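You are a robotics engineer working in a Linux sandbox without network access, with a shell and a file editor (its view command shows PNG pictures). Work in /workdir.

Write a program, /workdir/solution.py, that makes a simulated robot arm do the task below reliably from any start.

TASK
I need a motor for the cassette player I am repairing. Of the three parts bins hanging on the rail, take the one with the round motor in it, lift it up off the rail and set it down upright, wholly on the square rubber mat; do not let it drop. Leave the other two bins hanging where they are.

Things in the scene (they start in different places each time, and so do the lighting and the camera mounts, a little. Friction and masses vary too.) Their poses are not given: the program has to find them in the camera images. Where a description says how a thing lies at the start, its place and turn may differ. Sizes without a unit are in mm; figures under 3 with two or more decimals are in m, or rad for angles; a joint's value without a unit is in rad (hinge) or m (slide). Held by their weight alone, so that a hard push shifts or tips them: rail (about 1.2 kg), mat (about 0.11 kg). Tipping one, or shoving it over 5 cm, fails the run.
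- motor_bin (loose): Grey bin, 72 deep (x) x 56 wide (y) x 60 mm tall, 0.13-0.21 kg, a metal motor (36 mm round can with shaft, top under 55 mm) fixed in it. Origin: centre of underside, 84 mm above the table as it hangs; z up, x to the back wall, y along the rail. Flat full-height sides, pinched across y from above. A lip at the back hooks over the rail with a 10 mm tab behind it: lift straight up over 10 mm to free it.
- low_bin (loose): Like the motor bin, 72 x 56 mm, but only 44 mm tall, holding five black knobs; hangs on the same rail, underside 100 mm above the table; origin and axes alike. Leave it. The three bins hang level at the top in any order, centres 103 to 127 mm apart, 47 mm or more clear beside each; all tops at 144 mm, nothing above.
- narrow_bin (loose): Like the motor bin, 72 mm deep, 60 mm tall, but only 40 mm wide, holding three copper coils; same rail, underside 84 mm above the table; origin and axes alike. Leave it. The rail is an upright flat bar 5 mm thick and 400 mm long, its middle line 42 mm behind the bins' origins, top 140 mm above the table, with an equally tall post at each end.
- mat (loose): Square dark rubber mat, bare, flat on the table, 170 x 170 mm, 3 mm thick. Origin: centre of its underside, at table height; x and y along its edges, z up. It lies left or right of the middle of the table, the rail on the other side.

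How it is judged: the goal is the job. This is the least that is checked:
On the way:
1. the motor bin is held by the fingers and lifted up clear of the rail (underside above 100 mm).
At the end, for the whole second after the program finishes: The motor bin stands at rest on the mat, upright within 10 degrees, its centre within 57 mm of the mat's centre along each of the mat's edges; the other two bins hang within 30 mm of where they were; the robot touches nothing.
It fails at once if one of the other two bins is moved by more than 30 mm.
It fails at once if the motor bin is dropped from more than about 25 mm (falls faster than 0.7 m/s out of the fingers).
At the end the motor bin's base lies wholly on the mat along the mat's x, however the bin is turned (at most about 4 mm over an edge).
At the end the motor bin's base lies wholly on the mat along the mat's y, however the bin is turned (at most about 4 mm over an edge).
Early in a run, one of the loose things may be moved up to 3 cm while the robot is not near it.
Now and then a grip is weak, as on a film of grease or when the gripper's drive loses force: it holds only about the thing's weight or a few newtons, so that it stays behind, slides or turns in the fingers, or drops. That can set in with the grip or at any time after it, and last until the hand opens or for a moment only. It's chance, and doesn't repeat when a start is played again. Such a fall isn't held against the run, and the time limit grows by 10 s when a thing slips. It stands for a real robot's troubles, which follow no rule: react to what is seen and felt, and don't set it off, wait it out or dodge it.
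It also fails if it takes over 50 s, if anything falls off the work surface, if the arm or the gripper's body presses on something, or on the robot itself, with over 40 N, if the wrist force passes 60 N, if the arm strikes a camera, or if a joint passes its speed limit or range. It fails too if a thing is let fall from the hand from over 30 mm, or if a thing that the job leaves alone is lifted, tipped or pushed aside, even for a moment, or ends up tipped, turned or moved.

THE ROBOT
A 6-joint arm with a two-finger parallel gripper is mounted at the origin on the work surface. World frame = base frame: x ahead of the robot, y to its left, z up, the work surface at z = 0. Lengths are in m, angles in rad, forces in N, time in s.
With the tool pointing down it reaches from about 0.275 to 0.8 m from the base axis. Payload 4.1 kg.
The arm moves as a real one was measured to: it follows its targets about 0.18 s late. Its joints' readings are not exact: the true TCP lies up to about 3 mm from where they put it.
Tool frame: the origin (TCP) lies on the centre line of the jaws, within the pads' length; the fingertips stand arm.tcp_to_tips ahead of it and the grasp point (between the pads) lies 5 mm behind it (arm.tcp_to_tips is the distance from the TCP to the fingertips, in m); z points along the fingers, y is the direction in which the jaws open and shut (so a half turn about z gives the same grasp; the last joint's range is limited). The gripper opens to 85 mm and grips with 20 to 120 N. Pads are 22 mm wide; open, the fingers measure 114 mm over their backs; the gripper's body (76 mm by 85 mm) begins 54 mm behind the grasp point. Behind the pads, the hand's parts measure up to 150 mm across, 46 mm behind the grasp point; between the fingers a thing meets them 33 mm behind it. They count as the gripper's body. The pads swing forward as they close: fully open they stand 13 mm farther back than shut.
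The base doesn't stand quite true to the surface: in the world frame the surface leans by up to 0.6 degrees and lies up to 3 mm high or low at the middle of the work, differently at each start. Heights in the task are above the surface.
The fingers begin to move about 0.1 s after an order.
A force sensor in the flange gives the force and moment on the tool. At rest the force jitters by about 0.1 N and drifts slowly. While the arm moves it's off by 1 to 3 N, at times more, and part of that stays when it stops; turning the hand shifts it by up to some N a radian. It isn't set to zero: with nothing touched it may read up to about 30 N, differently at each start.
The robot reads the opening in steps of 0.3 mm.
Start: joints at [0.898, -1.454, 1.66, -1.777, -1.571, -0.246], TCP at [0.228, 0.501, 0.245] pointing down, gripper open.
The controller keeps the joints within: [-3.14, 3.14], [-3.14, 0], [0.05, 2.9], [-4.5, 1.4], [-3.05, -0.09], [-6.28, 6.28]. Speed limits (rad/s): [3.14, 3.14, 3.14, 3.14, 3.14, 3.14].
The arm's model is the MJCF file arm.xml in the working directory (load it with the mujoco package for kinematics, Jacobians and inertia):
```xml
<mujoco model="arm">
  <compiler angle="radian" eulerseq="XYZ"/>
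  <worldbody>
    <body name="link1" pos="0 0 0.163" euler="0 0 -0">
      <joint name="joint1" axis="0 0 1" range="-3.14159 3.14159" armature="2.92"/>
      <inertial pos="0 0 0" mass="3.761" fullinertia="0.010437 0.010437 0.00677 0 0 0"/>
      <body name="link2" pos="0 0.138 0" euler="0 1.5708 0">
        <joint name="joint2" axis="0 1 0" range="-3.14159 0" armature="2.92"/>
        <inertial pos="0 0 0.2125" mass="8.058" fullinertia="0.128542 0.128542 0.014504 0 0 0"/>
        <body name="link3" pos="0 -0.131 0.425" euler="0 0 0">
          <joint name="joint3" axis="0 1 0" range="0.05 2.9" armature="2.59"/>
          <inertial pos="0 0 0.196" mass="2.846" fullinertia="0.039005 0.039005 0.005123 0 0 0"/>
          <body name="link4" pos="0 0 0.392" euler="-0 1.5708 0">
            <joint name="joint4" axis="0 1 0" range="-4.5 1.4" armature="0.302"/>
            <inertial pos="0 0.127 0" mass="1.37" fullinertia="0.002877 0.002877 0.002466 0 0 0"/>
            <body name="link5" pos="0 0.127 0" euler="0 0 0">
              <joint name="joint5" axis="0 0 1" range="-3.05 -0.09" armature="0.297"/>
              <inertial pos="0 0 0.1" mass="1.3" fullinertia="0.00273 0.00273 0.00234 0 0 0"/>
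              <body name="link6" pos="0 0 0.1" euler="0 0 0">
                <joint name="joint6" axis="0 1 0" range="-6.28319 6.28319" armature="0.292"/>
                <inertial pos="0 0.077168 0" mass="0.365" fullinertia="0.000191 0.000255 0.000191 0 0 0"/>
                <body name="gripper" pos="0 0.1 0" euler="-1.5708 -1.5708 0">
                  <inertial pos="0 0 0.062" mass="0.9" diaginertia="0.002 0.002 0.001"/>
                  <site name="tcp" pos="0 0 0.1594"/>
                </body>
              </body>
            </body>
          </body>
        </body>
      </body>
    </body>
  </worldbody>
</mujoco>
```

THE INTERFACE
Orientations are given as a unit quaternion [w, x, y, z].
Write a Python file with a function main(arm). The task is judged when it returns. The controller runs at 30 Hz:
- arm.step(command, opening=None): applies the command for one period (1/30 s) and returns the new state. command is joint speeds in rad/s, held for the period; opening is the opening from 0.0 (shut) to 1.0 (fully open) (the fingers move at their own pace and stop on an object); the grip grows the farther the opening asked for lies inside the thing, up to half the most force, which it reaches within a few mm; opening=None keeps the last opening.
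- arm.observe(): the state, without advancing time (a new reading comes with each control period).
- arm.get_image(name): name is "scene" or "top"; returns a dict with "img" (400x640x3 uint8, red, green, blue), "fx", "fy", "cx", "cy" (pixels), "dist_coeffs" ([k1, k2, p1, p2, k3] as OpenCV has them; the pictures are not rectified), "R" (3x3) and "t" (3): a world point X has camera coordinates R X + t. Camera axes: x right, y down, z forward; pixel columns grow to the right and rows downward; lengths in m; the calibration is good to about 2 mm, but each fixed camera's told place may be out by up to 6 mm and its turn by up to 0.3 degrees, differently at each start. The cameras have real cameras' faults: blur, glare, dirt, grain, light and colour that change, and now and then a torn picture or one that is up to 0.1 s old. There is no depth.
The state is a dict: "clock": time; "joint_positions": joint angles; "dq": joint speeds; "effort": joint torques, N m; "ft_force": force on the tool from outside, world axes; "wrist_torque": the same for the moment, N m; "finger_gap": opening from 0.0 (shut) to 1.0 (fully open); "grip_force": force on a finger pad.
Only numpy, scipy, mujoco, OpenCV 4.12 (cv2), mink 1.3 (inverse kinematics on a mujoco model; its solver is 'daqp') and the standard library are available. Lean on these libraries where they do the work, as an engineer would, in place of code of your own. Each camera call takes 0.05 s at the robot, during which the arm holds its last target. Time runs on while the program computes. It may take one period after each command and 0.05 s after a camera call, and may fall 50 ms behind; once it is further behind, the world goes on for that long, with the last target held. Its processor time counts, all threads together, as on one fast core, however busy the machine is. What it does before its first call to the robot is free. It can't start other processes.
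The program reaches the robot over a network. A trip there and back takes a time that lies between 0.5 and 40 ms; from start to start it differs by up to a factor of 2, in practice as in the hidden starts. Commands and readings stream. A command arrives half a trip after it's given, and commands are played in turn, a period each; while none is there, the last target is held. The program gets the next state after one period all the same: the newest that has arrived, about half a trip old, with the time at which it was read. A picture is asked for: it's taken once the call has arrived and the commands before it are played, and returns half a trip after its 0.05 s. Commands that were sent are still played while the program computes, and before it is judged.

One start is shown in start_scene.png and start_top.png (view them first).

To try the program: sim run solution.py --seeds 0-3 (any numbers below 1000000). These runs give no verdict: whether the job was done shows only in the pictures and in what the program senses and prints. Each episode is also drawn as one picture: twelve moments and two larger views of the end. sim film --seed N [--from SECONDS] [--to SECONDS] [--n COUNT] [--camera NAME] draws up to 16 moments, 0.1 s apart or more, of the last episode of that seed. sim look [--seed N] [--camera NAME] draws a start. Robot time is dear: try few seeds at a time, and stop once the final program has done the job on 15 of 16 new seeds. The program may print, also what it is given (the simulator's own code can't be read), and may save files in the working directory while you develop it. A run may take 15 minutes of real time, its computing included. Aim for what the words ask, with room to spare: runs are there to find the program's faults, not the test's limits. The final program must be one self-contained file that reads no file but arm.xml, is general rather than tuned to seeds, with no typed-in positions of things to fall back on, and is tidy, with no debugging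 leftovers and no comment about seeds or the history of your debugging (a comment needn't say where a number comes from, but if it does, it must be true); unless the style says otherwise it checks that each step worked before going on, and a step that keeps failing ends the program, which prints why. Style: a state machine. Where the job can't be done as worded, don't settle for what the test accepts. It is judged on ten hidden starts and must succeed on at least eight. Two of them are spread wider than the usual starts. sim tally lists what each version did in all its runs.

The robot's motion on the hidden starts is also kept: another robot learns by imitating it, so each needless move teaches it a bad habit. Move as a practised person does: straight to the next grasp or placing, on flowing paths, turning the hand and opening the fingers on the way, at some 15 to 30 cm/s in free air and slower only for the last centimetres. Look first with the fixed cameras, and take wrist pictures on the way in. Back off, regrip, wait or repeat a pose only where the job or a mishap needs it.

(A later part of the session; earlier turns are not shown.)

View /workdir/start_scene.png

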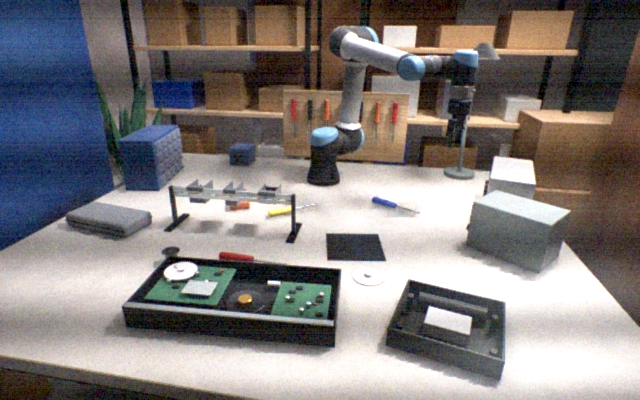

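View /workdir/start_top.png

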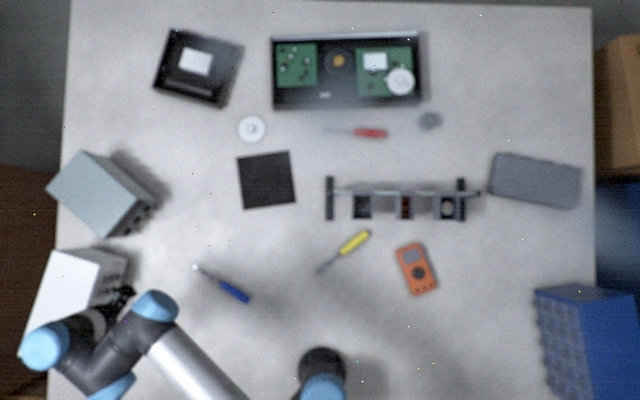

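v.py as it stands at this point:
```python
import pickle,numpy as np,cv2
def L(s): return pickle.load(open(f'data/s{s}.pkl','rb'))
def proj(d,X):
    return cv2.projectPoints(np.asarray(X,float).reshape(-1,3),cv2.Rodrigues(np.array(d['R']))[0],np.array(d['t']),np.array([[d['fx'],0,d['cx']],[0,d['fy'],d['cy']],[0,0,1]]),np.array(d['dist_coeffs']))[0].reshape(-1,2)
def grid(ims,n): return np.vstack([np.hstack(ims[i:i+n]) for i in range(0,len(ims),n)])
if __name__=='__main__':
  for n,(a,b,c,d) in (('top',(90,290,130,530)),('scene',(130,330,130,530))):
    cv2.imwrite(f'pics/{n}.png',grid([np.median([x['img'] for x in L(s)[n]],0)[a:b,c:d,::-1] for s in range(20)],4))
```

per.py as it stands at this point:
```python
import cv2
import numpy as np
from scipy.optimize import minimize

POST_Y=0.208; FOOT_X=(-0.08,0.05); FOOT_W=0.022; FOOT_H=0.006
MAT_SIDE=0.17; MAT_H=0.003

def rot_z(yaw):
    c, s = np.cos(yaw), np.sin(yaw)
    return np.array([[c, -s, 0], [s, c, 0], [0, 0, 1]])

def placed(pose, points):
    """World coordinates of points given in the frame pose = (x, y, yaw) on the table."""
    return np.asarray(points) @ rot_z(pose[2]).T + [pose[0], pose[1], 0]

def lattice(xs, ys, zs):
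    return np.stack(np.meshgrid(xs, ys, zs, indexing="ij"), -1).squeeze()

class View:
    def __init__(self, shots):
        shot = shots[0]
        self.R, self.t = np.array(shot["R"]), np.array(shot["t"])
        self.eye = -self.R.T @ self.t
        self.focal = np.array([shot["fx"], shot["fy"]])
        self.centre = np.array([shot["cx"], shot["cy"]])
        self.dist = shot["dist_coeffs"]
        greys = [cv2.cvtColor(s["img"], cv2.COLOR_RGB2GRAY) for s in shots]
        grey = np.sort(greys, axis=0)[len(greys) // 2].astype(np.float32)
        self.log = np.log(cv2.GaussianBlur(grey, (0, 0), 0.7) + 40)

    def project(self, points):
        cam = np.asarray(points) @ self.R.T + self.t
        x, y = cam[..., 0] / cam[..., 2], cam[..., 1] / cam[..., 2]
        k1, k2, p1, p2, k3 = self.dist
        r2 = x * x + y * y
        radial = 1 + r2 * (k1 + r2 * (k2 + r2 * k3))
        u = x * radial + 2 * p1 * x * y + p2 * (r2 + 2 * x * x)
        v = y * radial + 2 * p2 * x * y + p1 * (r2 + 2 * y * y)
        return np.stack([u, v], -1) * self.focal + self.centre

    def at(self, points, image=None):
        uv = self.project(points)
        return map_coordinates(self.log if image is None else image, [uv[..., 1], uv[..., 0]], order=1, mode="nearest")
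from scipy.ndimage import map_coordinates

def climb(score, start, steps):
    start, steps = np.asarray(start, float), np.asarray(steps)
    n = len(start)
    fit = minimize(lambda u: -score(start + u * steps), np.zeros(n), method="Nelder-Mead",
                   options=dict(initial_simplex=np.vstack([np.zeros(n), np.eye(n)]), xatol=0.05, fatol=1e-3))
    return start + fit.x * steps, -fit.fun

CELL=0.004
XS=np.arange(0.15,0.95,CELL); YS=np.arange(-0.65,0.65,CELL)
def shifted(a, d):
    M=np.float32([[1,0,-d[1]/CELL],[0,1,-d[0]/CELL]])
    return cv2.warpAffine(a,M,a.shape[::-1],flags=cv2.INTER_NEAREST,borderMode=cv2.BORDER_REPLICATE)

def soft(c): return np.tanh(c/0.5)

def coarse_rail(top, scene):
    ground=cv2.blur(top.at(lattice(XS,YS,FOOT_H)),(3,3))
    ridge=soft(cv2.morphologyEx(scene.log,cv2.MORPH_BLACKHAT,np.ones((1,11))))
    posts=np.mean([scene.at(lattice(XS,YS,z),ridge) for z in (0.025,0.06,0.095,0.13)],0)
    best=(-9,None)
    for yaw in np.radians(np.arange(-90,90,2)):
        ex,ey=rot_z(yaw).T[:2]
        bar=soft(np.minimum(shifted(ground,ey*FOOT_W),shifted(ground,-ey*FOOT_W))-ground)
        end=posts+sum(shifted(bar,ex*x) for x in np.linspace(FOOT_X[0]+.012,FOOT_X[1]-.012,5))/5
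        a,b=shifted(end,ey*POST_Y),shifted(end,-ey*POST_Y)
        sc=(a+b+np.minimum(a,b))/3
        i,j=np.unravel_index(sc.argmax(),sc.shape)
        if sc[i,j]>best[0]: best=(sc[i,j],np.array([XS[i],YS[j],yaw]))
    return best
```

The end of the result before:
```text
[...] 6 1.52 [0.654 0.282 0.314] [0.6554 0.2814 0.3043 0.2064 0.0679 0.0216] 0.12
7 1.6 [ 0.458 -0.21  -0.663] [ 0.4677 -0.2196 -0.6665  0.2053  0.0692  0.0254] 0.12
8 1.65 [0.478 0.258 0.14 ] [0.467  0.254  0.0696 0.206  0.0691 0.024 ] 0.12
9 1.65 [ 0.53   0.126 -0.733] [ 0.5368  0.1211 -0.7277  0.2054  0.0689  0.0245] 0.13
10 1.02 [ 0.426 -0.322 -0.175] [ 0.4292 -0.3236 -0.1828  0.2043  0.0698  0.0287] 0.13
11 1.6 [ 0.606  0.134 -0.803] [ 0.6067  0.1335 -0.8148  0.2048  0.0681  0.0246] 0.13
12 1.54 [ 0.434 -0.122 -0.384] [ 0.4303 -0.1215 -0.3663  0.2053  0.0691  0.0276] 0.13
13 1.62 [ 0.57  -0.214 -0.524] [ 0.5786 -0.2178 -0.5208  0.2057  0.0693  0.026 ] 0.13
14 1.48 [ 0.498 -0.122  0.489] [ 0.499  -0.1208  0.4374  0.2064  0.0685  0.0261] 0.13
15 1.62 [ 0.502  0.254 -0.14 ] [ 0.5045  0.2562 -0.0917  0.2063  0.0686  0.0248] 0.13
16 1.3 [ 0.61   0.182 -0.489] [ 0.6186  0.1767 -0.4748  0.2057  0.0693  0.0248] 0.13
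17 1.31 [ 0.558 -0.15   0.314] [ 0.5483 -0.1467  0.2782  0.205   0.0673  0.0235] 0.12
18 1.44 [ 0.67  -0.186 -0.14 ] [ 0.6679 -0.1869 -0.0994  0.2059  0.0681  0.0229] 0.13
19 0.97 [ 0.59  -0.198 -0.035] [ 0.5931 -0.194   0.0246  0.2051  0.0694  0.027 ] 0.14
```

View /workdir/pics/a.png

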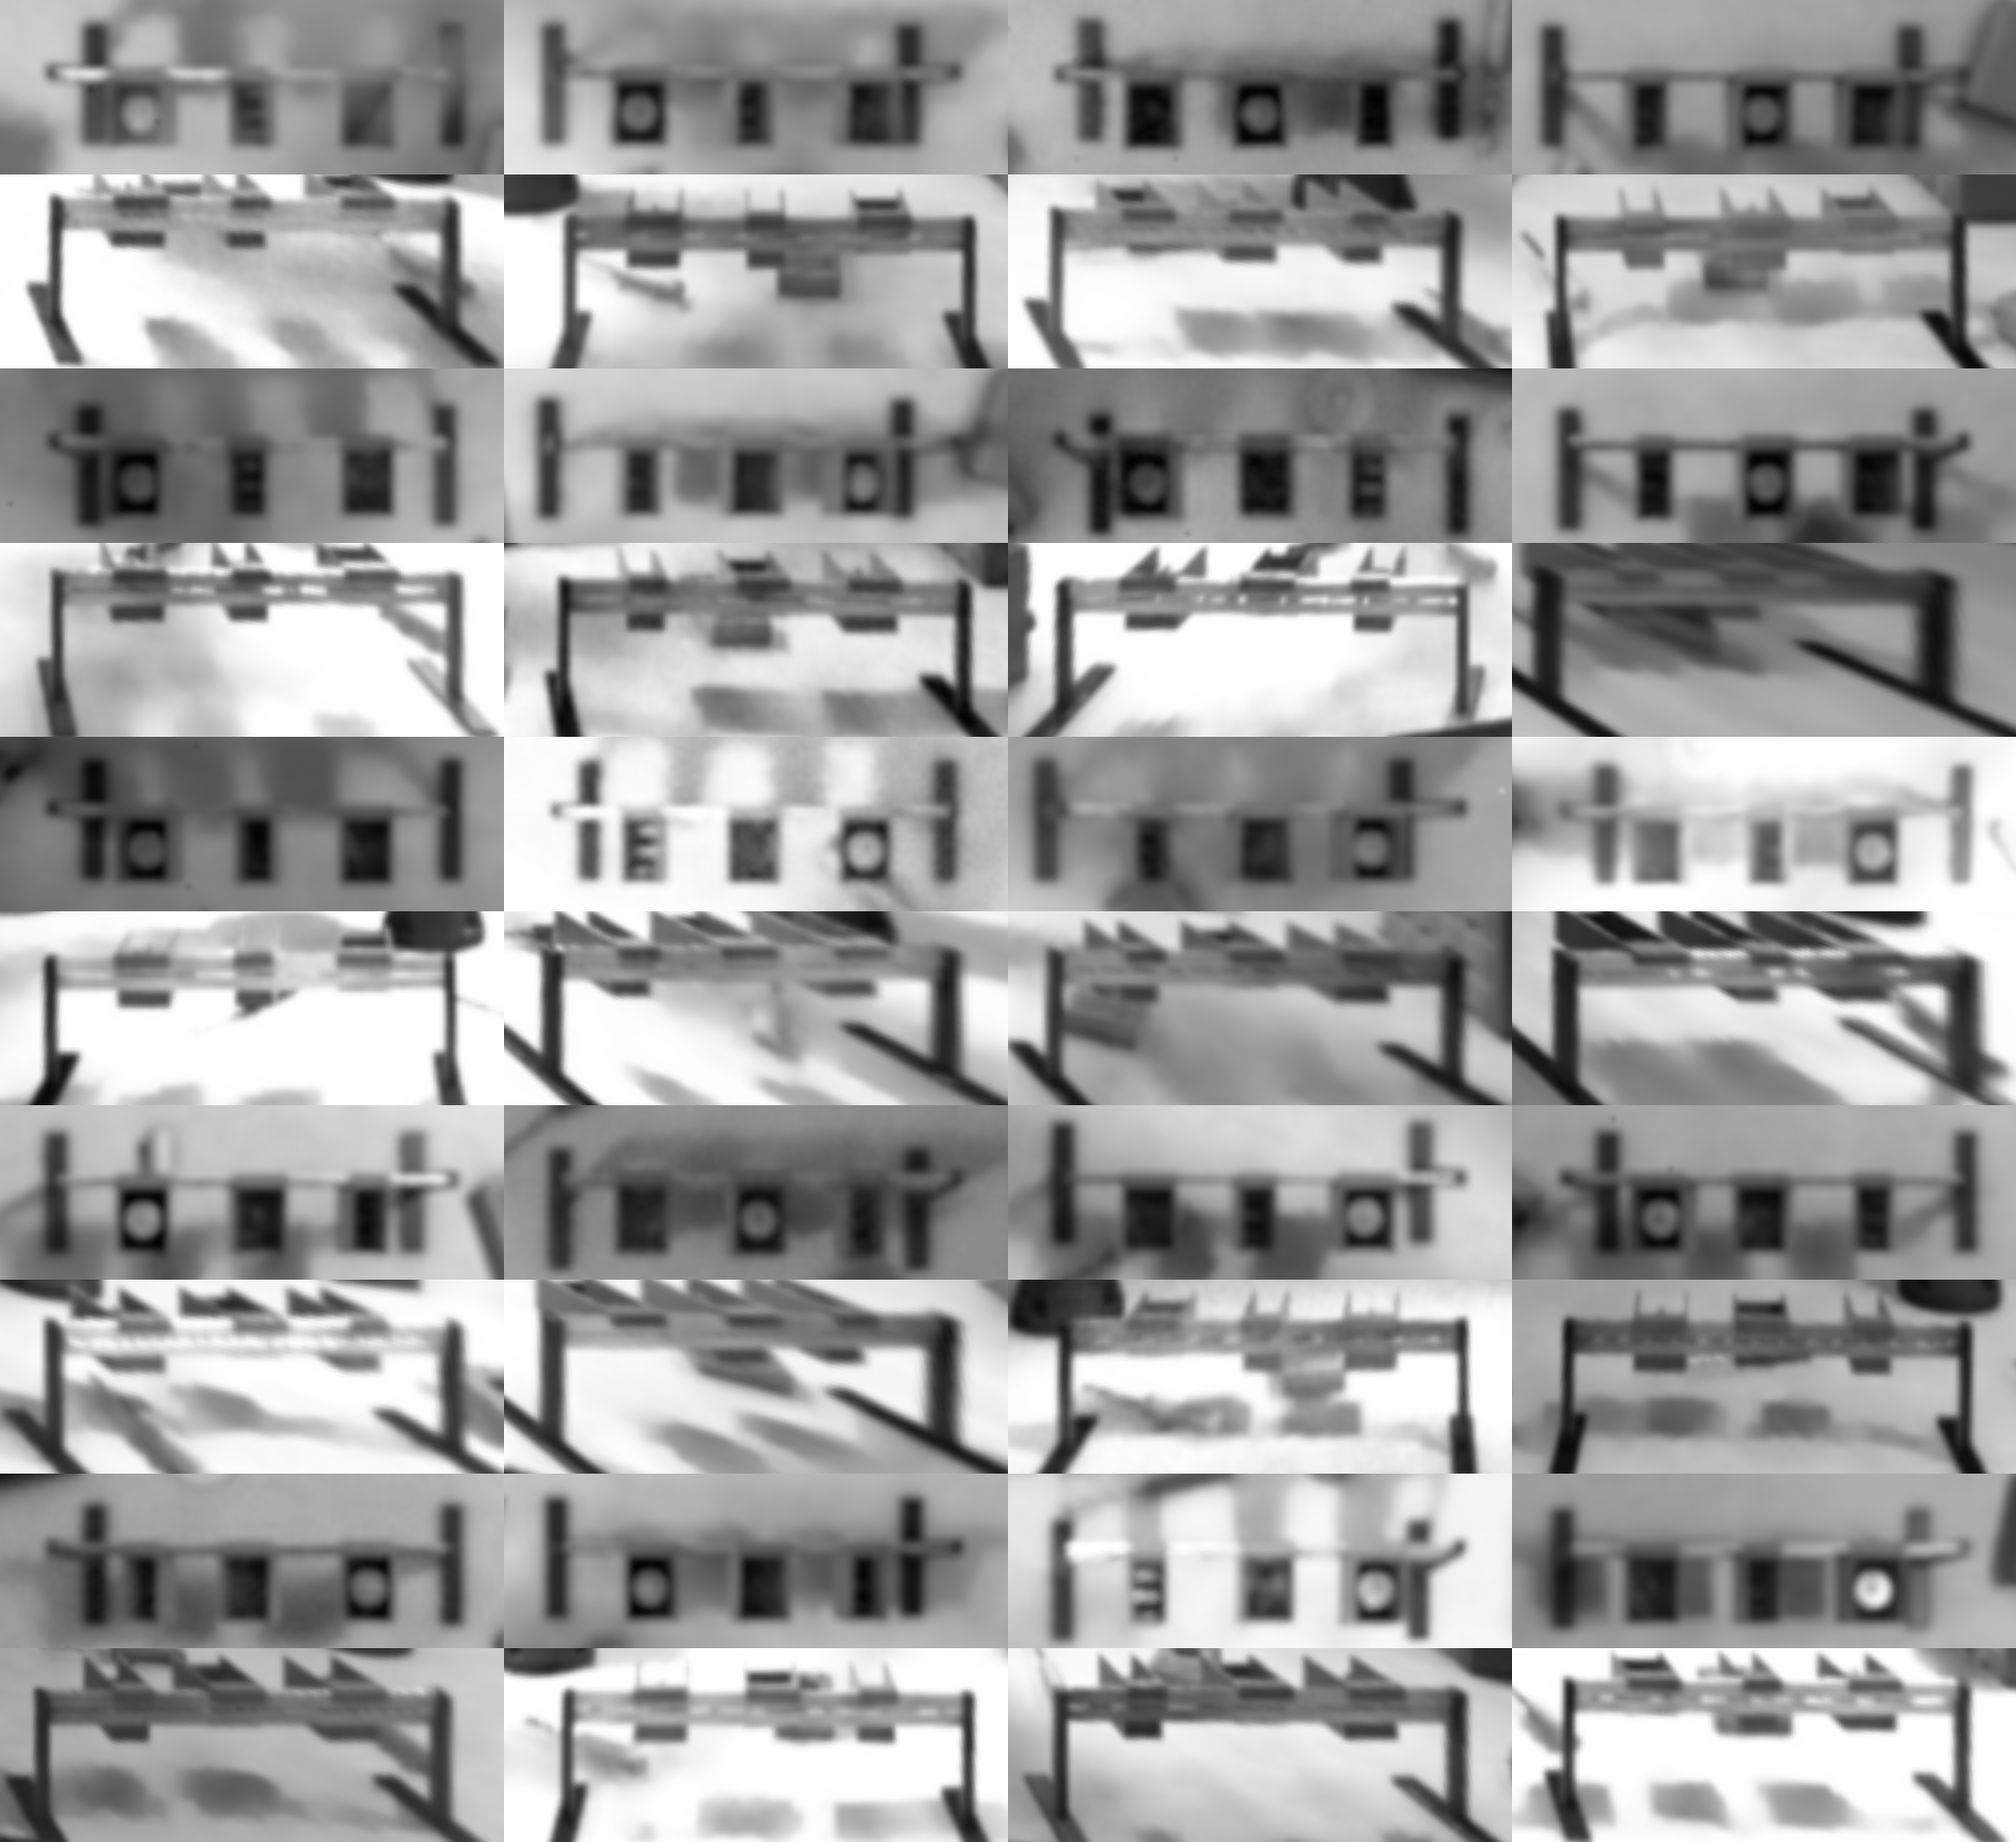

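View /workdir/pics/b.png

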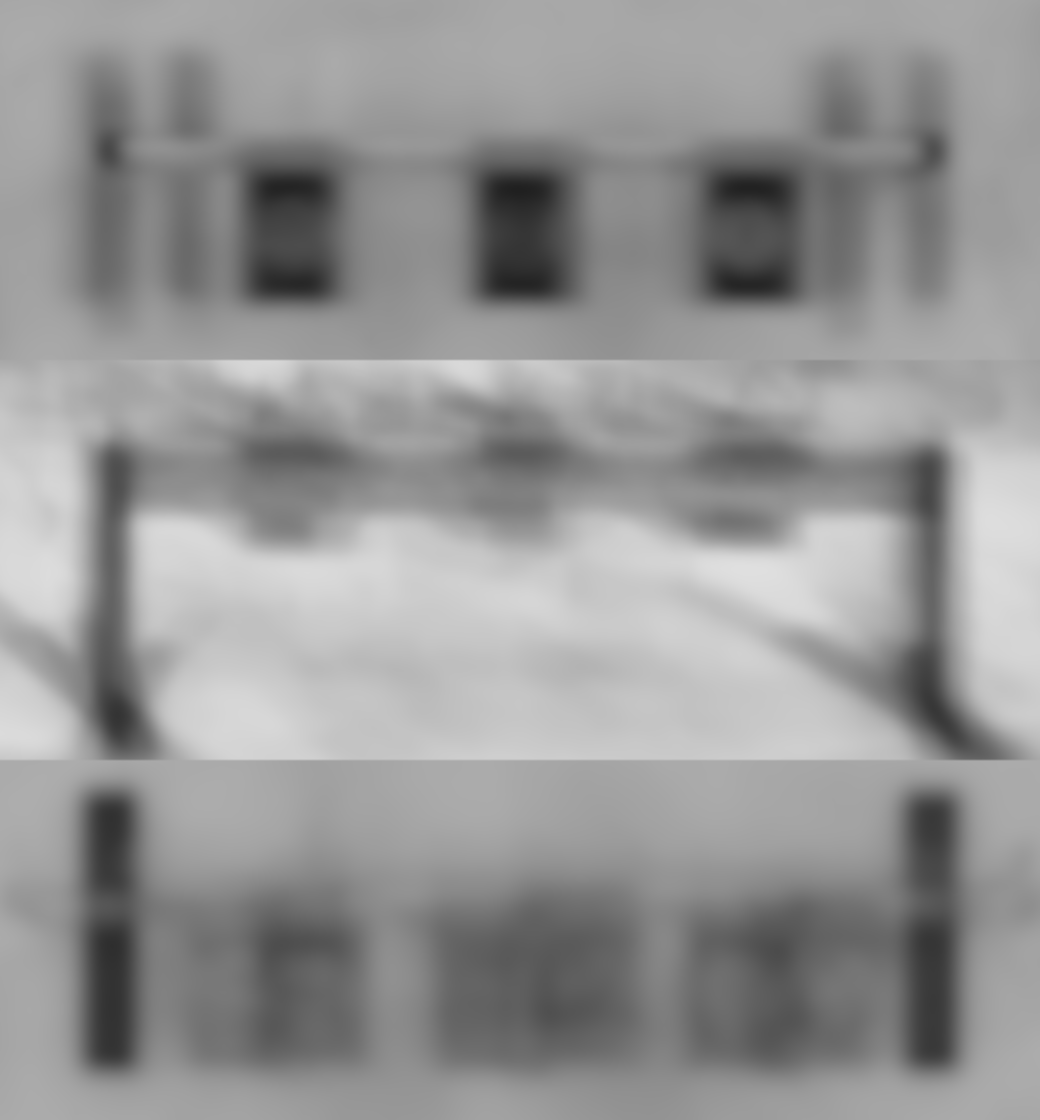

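```bash
cd /workdir; cat > solution.py <<'E'
"""Take the bin with the motor off the rail and stand it on the rubber mat."""
import cv2
import mink
import mujoco
import numpy as np
from scipy.ndimage import map_coordinates
from scipy.optimize import minimize
from scipy.spatial.transform import Rotation

# The things (m). Rail frame: origin under its middle, y along it, the bins on the -x side.
BIN_SIZE = np.array([0.072, 0.056, 0.060])
HANG_X, HANG_Z = -0.042, 0.084
RACK_TOP = 0.144
MOTOR_RADIUS, MOTOR_TOP = 0.018, 0.042
POST_Y = 0.206
FOOT_X, FOOT_WIDTH, FOOT_TOP = (-0.08, 0.06), 0.024, 0.005
MAT_SIDE, MAT_TOP = 0.170, 0.003

# The part of the table that is searched, as a grid.
CELL = 0.004
GRID_X, GRID_Y = np.arange(0.15, 0.95, CELL), np.arange(-0.65, 0.65, CELL)

# The robot.
PERIOD = 1 / 30
STROKE = 0.085
CRUISE, CREEP, ACCEL = 0.28, 0.03, 0.8
TURN_RATE, JOINT_RATE = 1.5, 2.4
UP = np.array([0.0, 0.0, 1.0])


# ---------------------------------------------------------------- geometry

def rot_z(yaw):
    c, s = np.cos(yaw), np.sin(yaw)
    return np.array([[c, -s, 0], [s, c, 0], [0, 0, 1]])


def placed(pose, points):
    """World coordinates of points given in the frame pose = (x, y, yaw) on the table."""
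    return np.asarray(points) @ rot_z(pose[2]).T + [pose[0], pose[1], 0]


def lattice(xs, ys, zs):
    return np.stack(np.meshgrid(xs, ys, zs, indexing="ij"), -1).squeeze()


def unit(vector):
    return vector / max(np.linalg.norm(vector), 1e-9)


def rectangle(centre, size, spacing=0.01):
    """Points along the edges of a level rectangle, and the outward normal at each."""
    points, normals = [], []
    for across, along in ((0, 1), (1, 0)):
        half = size[along] / 2 - 0.007
        for side in (-1, 1):
            normal = side * np.eye(3)[across]
            for s in np.linspace(-half, half, 2 + int(2 * half / spacing)):
                points.append(centre + normal * size[across] / 2 + s * np.eye(3)[along])
                normals.append(normal)
    return np.array([points, normals])


def climb(score, start, steps):
    """The local maximum of score near start, and its value."""
    start, steps, n = np.asarray(start, float), np.asarray(steps), len(start)
    options = dict(initial_simplex=np.vstack([np.zeros(n), np.eye(n)]), xatol=0.05, fatol=1e-3)
    fit = minimize(lambda u: -score(start + u * steps), np.zeros(n), method="Nelder-Mead", options=options)
    return start + fit.x * steps, -fit.fun


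# ---------------------------------------------------------------- vision

class View:
    """The median of a camera's pictures as log brightness, read at world points."""

    def __init__(self, arm, name, count=1):
        shots = [arm.get_image(name) for _ in range(count)]
        shot = shots[0]
        self.R, self.t = np.array(shot["R"]), np.array(shot["t"])
        self.eye = -self.R.T @ self.t
        self.focal = np.array([shot["fx"], shot["fy"]])
        self.centre = np.array([shot["cx"], shot["cy"]])
        self.distortion = shot["dist_coeffs"]
        greys = [cv2.cvtColor(s["img"], cv2.COLOR_RGB2GRAY) for s in shots]
        grey = np.float32(np.median(greys, axis=0) if count > 1 else greys[0])
        self.log = np.log(cv2.GaussianBlur(grey, (0, 0), 0.7) + 40)

    def project(self, points):
        # Written out because cv2.projectPoints also builds Jacobians, too slow for whole grids.
        cam = np.asarray(points) @ self.R.T + self.t
        x, y = cam[..., 0] / cam[..., 2], cam[..., 1] / cam[..., 2]
        k1, k2, p1, p2, k3 = self.distortion
        r2 = x * x + y * y
        radial = 1 + r2 * (k1 + r2 * (k2 + r2 * k3))
        u = x * radial + 2 * p1 * x * y + p2 * (r2 + 2 * x * x)
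        v = y * radial + 2 * p2 * x * y + p1 * (r2 + 2 * y * y)
        return np.stack([u, v], -1) * self.focal + self.centre

    def at(self, points, image=None):
        uv = self.project(points)
        image = self.log if image is None else image
        return map_coordinates(image, [uv[..., 1], uv[..., 0]], order=1, mode="nearest")

    def edges(self, pose, outline, reach=0.004):
        """How much darker it is just inside than just outside each point of an outline."""
        points, normals = outline
        outside, inside = self.at(placed(pose, [points + reach * normals, points - reach * normals]))
        return outside - inside


def capped(contrast):
    """Contrast with diminishing returns, so that one strong edge cannot outvote a shape."""
    return np.tanh(2 * contrast)


def shifted(grid, offset):
    """The grid whose cells hold the values found at the given world offset from them."""
    move = np.float32([[1, 0, -offset[1] / CELL], [0, 1, -offset[0] / CELL]])
    return cv2.warpAffine(grid, move, grid.shape[::-1], flags=cv2.INTER_NEAREST,
                          borderMode=cv2.BORDER_REPLICATE)


def best_on_grid(score_map, yaws):
    """The pose (x, y, yaw) with the highest score_map(yaw) on the search grid, and that score."""
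    peaks = []
    for yaw in yaws:
        _, value, _, (j, i) = cv2.minMaxLoc(score_map(yaw))
        peaks.append((value, GRID_X[i], GRID_Y[j], yaw))
    value, *pose = max(peaks)
    return np.array(pose), value


def find_rail(top, scene):
    """The rail's pose in the top view, from its dark feet and posts, and that view's likely offset."""
    ground = cv2.blur(top.at(lattice(GRID_X, GRID_Y, FOOT_TOP)), (3, 3))
    upright = capped(cv2.morphologyEx(scene.log, cv2.MORPH_BLACKHAT, np.ones((1, 11))))
    upright = cv2.GaussianBlur(upright, (0, 0), 1.2)
    posts = scene.at(lattice(GRID_X, GRID_Y, [0.025, 0.06, 0.095, 0.13]), upright).mean(-1)

    def score_map(yaw):
        ex, ey, _ = rot_z(yaw).T
        beside = np.minimum(shifted(ground, ey * FOOT_WIDTH), shifted(ground, -ey * FOOT_WIDTH))
        bar = capped(beside - ground)
        foot = sum(shifted(bar, ex * x) for x in np.linspace(FOOT_X[0] + 0.01, FOOT_X[1] - 0.01, 5)) / 5
        left, right = shifted(posts + foot, ey * POST_Y), shifted(posts + foot, -ey * POST_Y)
        return (left + right + np.minimum(left, right)) / 3

    pose, score = best_on_grid(score_map, np.radians(np.arange(-90, 90, 2)))
    if score < 0.5:
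        return None, None
    feet = np.hstack([rectangle([np.mean(FOOT_X), y, FOOT_TOP], [np.ptp(FOOT_X), FOOT_WIDTH], 0.005)
                      for y in (-POST_Y, POST_Y)])
    for reach in (0.01, 0.004):
        pose, _ = climb(lambda p: top.edges(p, feet, reach).mean(), pose, [reach, reach, 5 * reach])

    # Across its line of sight the scene camera is as good as the top one: split their difference.
    sideways = unit(np.cross(UP, placed(pose, [0, 0, 0]) - scene.eye))
    shafts = placed(pose, lattice(0, [-POST_Y, POST_Y], np.linspace(0.03, 0.095, 10))).reshape(-1, 3)
    shift = max(np.arange(-0.02, 0.02, 0.0005), key=lambda s: scene.at(shafts + s * sideways, upright).mean())
    return pose, sideways * shift / 2


def motor_score(top, centres):
    """How clearly a bright disc of the motor's size, dark all round, shows at each centre."""
    angles = np.linspace(0, 2 * np.pi, 16, endpoint=False)
    ring = np.stack([np.cos(angles), np.sin(angles), 0 * angles], -1)
    centres = np.asarray(centres)[..., None, :]
    rim = capped(top.at(centres + (MOTOR_RADIUS - 0.005) * ring) - top.at(centres + (MOTOR_RADIUS + 0.005) * ring))
    return rim.mean(-1) - 0.7 * rim.std(-1)


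def find_hanging_bin(top, rail):
    """Where along the rail the motor bin hangs, or None if no motor shows there."""
    spots = lattice(HANG_X + np.arange(-0.004, 0.005, 0.002), np.arange(-0.18, 0.18, 0.001), HANG_Z + MOTOR_TOP)
    spots = spots.reshape(-1, 3)
    scores = motor_score(top, placed(rail, spots))
    return spots[scores.argmax(), 1] if scores.max() > 0.12 else None


MAT_OUTLINE = rectangle(MAT_TOP * UP, [MAT_SIDE, MAT_SIDE])


def fit_mat(top, pose):
    """The mat's pose from a guess a few centimetres off, or None if its edges do not show."""
    if np.percentile(top.edges(pose, MAT_OUTLINE), 25) < 0.1:
        pose, _ = climb(lambda p: sum(capped(top.edges(p, MAT_OUTLINE, r)).mean() for r in (0.01, 0.022, 0.034)),
                        pose, [0.02, 0.02, 0.15])
    pose, _ = climb(lambda p: top.edges(p, MAT_OUTLINE).mean(), pose, [0.004, 0.004, 0.04])
    return pose if np.percentile(top.edges(pose, MAT_OUTLINE), 35) > 0.1 else None


def find_mat(top):
    """The pose of the evenly dark square of the mat's size, or None."""
    ground = cv2.blur(top.at(lattice(GRID_X, GRID_Y, MAT_TOP)), (3, 3))
    core = cv2.getStructuringElement(cv2.MORPH_ELLIPSE, (int(0.8 * MAT_SIDE / CELL),) * 2)
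    uneven = cv2.morphologyEx(ground, cv2.MORPH_GRADIENT, core)

    def score_map(yaw):
        ex, ey, _ = rot_z(yaw).T
        sides = []
        for across, along in ((ex, ey), (ey, ex)):
            step = capped(shifted(ground, 0.01 * across) - shifted(ground, -0.01 * across))
            edge = sum(shifted(step, s * MAT_SIDE * along) for s in (-0.38, 0, 0.38)) / 3
            sides += [side * shifted(edge, side * across * MAT_SIDE / 2) for side in (-1, 1)]
        return np.min(sides, axis=0) - 0.5 * uneven

    pose, _ = best_on_grid(score_map, np.radians(np.arange(-45, 45, 6)))
    return fit_mat(top, pose)

E
cat >> v.py <<'E'
class Fake:
    def __init__(s,d): s.d={k:list(d[k]) for k in('top','scene')}
    def get_image(s,n): x=s.d[n].pop(0); s.d[n].append(x); return x
E
cat > t2.py <<'E'
from v import *; from solution import *; import time
for s in range(20):
    a=Fake(L(s));t=time.process_time();T,S=View(a,'top',3),View(a,'scene',3)
    r,b=find_rail(T,S);t1=time.process_time();y=find_hanging_bin(T,r);t2=time.process_time();m=find_mat(T);t3=time.process_time()
    sp=lattice(HANG_X+np.arange(-.008,.009,.001),np.arange(-.18,.18,.001),HANG_Z+MOTOR_TOP).reshape(-1,3);sc=motor_score(T,placed(r,sp))
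    T1=View(a,'top');e=max(np.abs(fit_mat(T1,m+[.03*np.cos(k),.03*np.sin(k),.1])-m)[:2].max() for k in range(6))
    print(s,r.round(3),(b*1e3).round(1)[:2],round(y,3),round(find_hanging_bin(T1,r),3),sp[sc.argmax(),0].round(3),sc.max().round(2),sc[abs(sp[:,1]-y)>.02].max().round(2),m.round(3),np.percentile(T.edges(m,MAT_OUTLINE),35).round(2),round(e,4),np.diff([t,t1,t2,t3]).round(3))
E
python t2.py
cat solution.py - > watch.py <<'E'
def main(arm):
    T,S=View(arm,'top',3),View(arm,'scene',3); r,b=find_rail(T,S); m=find_mat(T)
    G=placed(r,lattice(np.arange(-.075,-.01,.003),np.arange(-.18,.18,.002),.13)); p=T.at(G);y=find_hanging_bin(T,r)
    while arm.observe()['clock']<6:
        for i in range(4): arm.step(np.zeros(6))
        T=View(arm,'top'); m2=fit_mat(T,m);y2=find_hanging_bin(T,r);p2=T.at(G);c=np.corrcoef(p.ravel(),p2.ravel())[0,1]
        if m2 is None or y2 is None: print(arm.observe()['clock'],'none',m2,y2);continue
        if c<.95 or abs(y2-y)>.003 or abs(m2-m)[:2].max()>.003: print(arm.observe()['clock'],round(c,2),round(y2-y,3),(m2-m).round(3))
        m,y,p=m2,y2,p2
E
sim run watch.py --seeds 20-27 | grep -v peaks
```

```text
0 [ 0.548  0.21  -0.388] [ 0.  -0.5] 0.121 0.121 -0.042 0.5 0.11 [ 0.626 -0.213  0.183] 0.4 0.0002 [0.3   0.008 0.071]
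1 [ 0.536 -0.167  0.314] [ 2.3 -6.6] 0.119 0.119 -0.042 0.59 0.17 [0.606 0.256 0.293] 0.37 0.0015 [0.268 0.008 0.058]
2 [ 0.449  0.156 -0.381] [-0.2  2.2] 0.002 0.002 -0.044 0.68 0.32 [ 0.584 -0.259  0.002] 0.41 0.0033 [0.218 0.008 0.046]
3 [ 0.542 -0.253  0.187] [-0.6  1.4] -0.002 -0.002 -0.041 0.45 0.21 [ 0.566  0.119 -0.273] 0.37 0.0002 [0.25  0.013 0.066]
4 [ 0.607  0.147 -0.2  ] [ 0.2 -2. ] 0.122 0.122 -0.042 0.54 0.1 [ 0.636 -0.288 -0.262] 0.37 0.0002 [0.191 0.006 0.056]
5 [ 0.552 -0.229  0.125] [ 1.6 -3.9] -0.114 -0.114 -0.044 0.29 0.19 [ 0.534  0.192 -0.37 ] 0.39 0.0001 [0.285 0.009 0.072]
6 [0.651 0.28  0.303] [-0. -1.] 0.121 0.12 -0.042 0.58 0.11 [ 0.514 -0.261 -0.132] 0.38 0.0002 [0.253 0.009 0.085]
7 [ 0.464 -0.217 -0.672] [-1.5  4. ] -0.004 -0.004 -0.042 0.49 0.37 [0.585 0.243 0.263] 0.45 0.0019 [0.289 0.008 0.076]
8 [0.462 0.254 0.069] [0.  1.2] 0.113 0.113 -0.042 0.5 0.11 [ 0.632 -0.258  0.124] 0.39 0.0001 [0.256 0.007 0.059]
9 [ 0.533  0.124 -0.728] [-0.1  0.7] -0.112 -0.112 -0.042 0.71 0.31 [ 0.62  -0.144 -0.222] 0.38 0.0002 [0.344 0.014 0.1  ]
10 [ 0.425 -0.323 -0.179] [-0.6  1.4] -0.119 -0.119 -0.042 0.5 0.08 [ 0.515  0.319 -0.247] 0.43 0.0003 [0.248 0.007 0.063]
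11 [ 0.604  0.137 -0.819] [ 0.2 -1.7] -0.111 -0.111 -0.044 0.55 0.2 [ 0.441 -0.211 -0.308] 0.23 0.0019 [0.25  0.009 0.073]
12 [ 0.425 -0.119 -0.365] [ 0.7 -2.4] 0.112 0.112 -0.043 0.78 0.28 [ 0.556  0.233 -0.313] 0.39 0.0001 [0.237 0.006 0.052]
13 [ 0.575 -0.215 -0.519] [-0.3  0.7] -0.005 -0.005 -0.042 0.68 0.24 [ 0.639  0.304 -0.396] 0.36 0.0001 [0.272 0.01  0.09 ]
14 [ 0.494 -0.123  0.44 ] [ 0.5 -1.7] -0.111 -0.111 -0.041 0.7 0.14 [0.545 0.243 0.175] 0.37 0.0007 [0.397 0.011 0.116]
15 [ 0.5    0.257 -0.091] [-0.  -1.2] 0.111 0.111 -0.041 0.66 0.23 [ 0.605 -0.288 -0.379] 0.4 0.0003 [0.288 0.008 0.072]
16 [ 0.614  0.179 -0.474] [-0.2  4. ] -0.118 -0.118 -0.041 0.62 0.32 [ 0.499 -0.241  0.122] 0.43 0.0004 [0.277 0.009 0.071]
17 [ 0.544 -0.148  0.282] [ 2.  -5.9] 0.108 0.108 -0.043 0.6 0.31 [ 0.446  0.213 -0.016] 0.37 0.0002 [0.302 0.009 0.075]
18 [ 0.664 -0.186 -0.096] [ 0.2 -0.5] -0.123 -0.123 -0.044 0.67 0.06 [0.487 0.281 0.187] 0.32 0.005 [0.289 0.008 0.073]
19 [ 0.588 -0.195  0.028] [ 0.1 -0.2] -0.114 -0.114 -0.044 0.89 0.26 [0.642 0.234 0.025] 0.39 0.0001 [0.269 0.008 0.053]
seed 20: ran (7.47 s, 0.17 s of it while the program computed)
  printed:
    0.9083 0.84 -0.001 [-0.    -0.     0.001]
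    1.1083 0.93 0.001 [ 0.  0. -0.]
    1.3 0.95 0.0 [ 0.    -0.    -0.001]
    1.4917 0.86 -0.001 [-0.     0.     0.002]
    1.6833 0.87 0.0 [ 0.    -0.     0.001]
    1.875 0.87 0.0 [-0.     0.    -0.001]
    2.075 0.86 0.0 [0.    0.    0.001]
    2.275 0.9 0.0 [-0. -0. -0.]
    2.4667 0.95 0.0 [ 0.     0.    -0.001]
    2.6583 0.9 0.0 [ 0.     0.    -0.001]
    2.85 0.83 0.0 [-0. -0.  0.]
    3.0417 0.83 0.0 [ 0.     0.    -0.001]
    3.2417 0.83 0.0 [-0.     0.     0.002]
    3.4417 0.9 0.0 [ 0.    -0.    -0.002]
    3.6333 0.95 0.0 [-0. -0. -0.]
    3.825 0.9 0.001 [-0.     0.     0.002]
    4.0167 0.86 0.0 [ 0.  0. -0.]
    4.2083 0.88 -0.001 [-0.    -0.     0.001]
    4.4083 0.87 0.0 [ 0.    -0.    -0.001]
    4.6083 0.85 0.0 [-0.    -0.     0.001]
    4.8083 0.94 0.001 [0.    0.    0.001]
    5.0 0.93 -0.001 [ 0.    -0.    -0.002]
    5.1917 0.84 0.0 [-0.     0.     0.003]
    5.3833 0.88 0.0 [ 0.    -0.    -0.003]
    5.5833 0.88 0.0 [-0.    -0.     0.001]
    5.7833 0.87 0.001 [0.    0.    0.002]
    5.9833 0.92 0.0 [-0. -0. -0.]
    6.175 0.94 0.0 [-0.     0.    -0.002]
seed 21: ran (7.3 s, 0.15 s of it while the program computed)
seed 22: ran (7.42 s, 0.15 s of it while the program computed)
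  printed:
    0.875 0.98 0.0 [ 0.004 -0.    -0.   ]
    1.2667 0.94 0.0 [0. 0. 0.]
    2.625 0.94 0.0 [0. 0. 0.]
    4.95 0.94 0.0 [0. 0. 0.]
    5.15 0.94 0.0 [0. 0. 0.]
    5.3417 0.94 0.0 [0. 0. 0.]
seed 23: ran (7.42 s, 0.16 s of it while the program computed)
seed 24: ran (7.47 s, 0.19 s of it while the program computed)
seed 25: ran (7.46 s, 0.16 s of it while the program computed)
seed 26: ran (7.4 s, 0.12 s of it while the program computed)
seed 27: ran (7.4 s, 0.13 s of it while the program computed)
seed 20 drawn, picture: /workdir/pics/film_28_20.png
seed 21 drawn, picture: /workdir/pics/film_28_21.png
seed 22 drawn, picture: /workdir/pics/film_28_22.png
seed 23 drawn, picture: /workdir/pics/film_28_23.png
seed 24 drawn, picture: /workdir/pics/film_28_24.png
seed 25 drawn, picture: /workdir/pics/film_28_25.png
seed 26 drawn, picture: /workdir/pics/film_28_26.png
seed 27 drawn, picture: /workdir/pics/film_28_27.png
8 run
```

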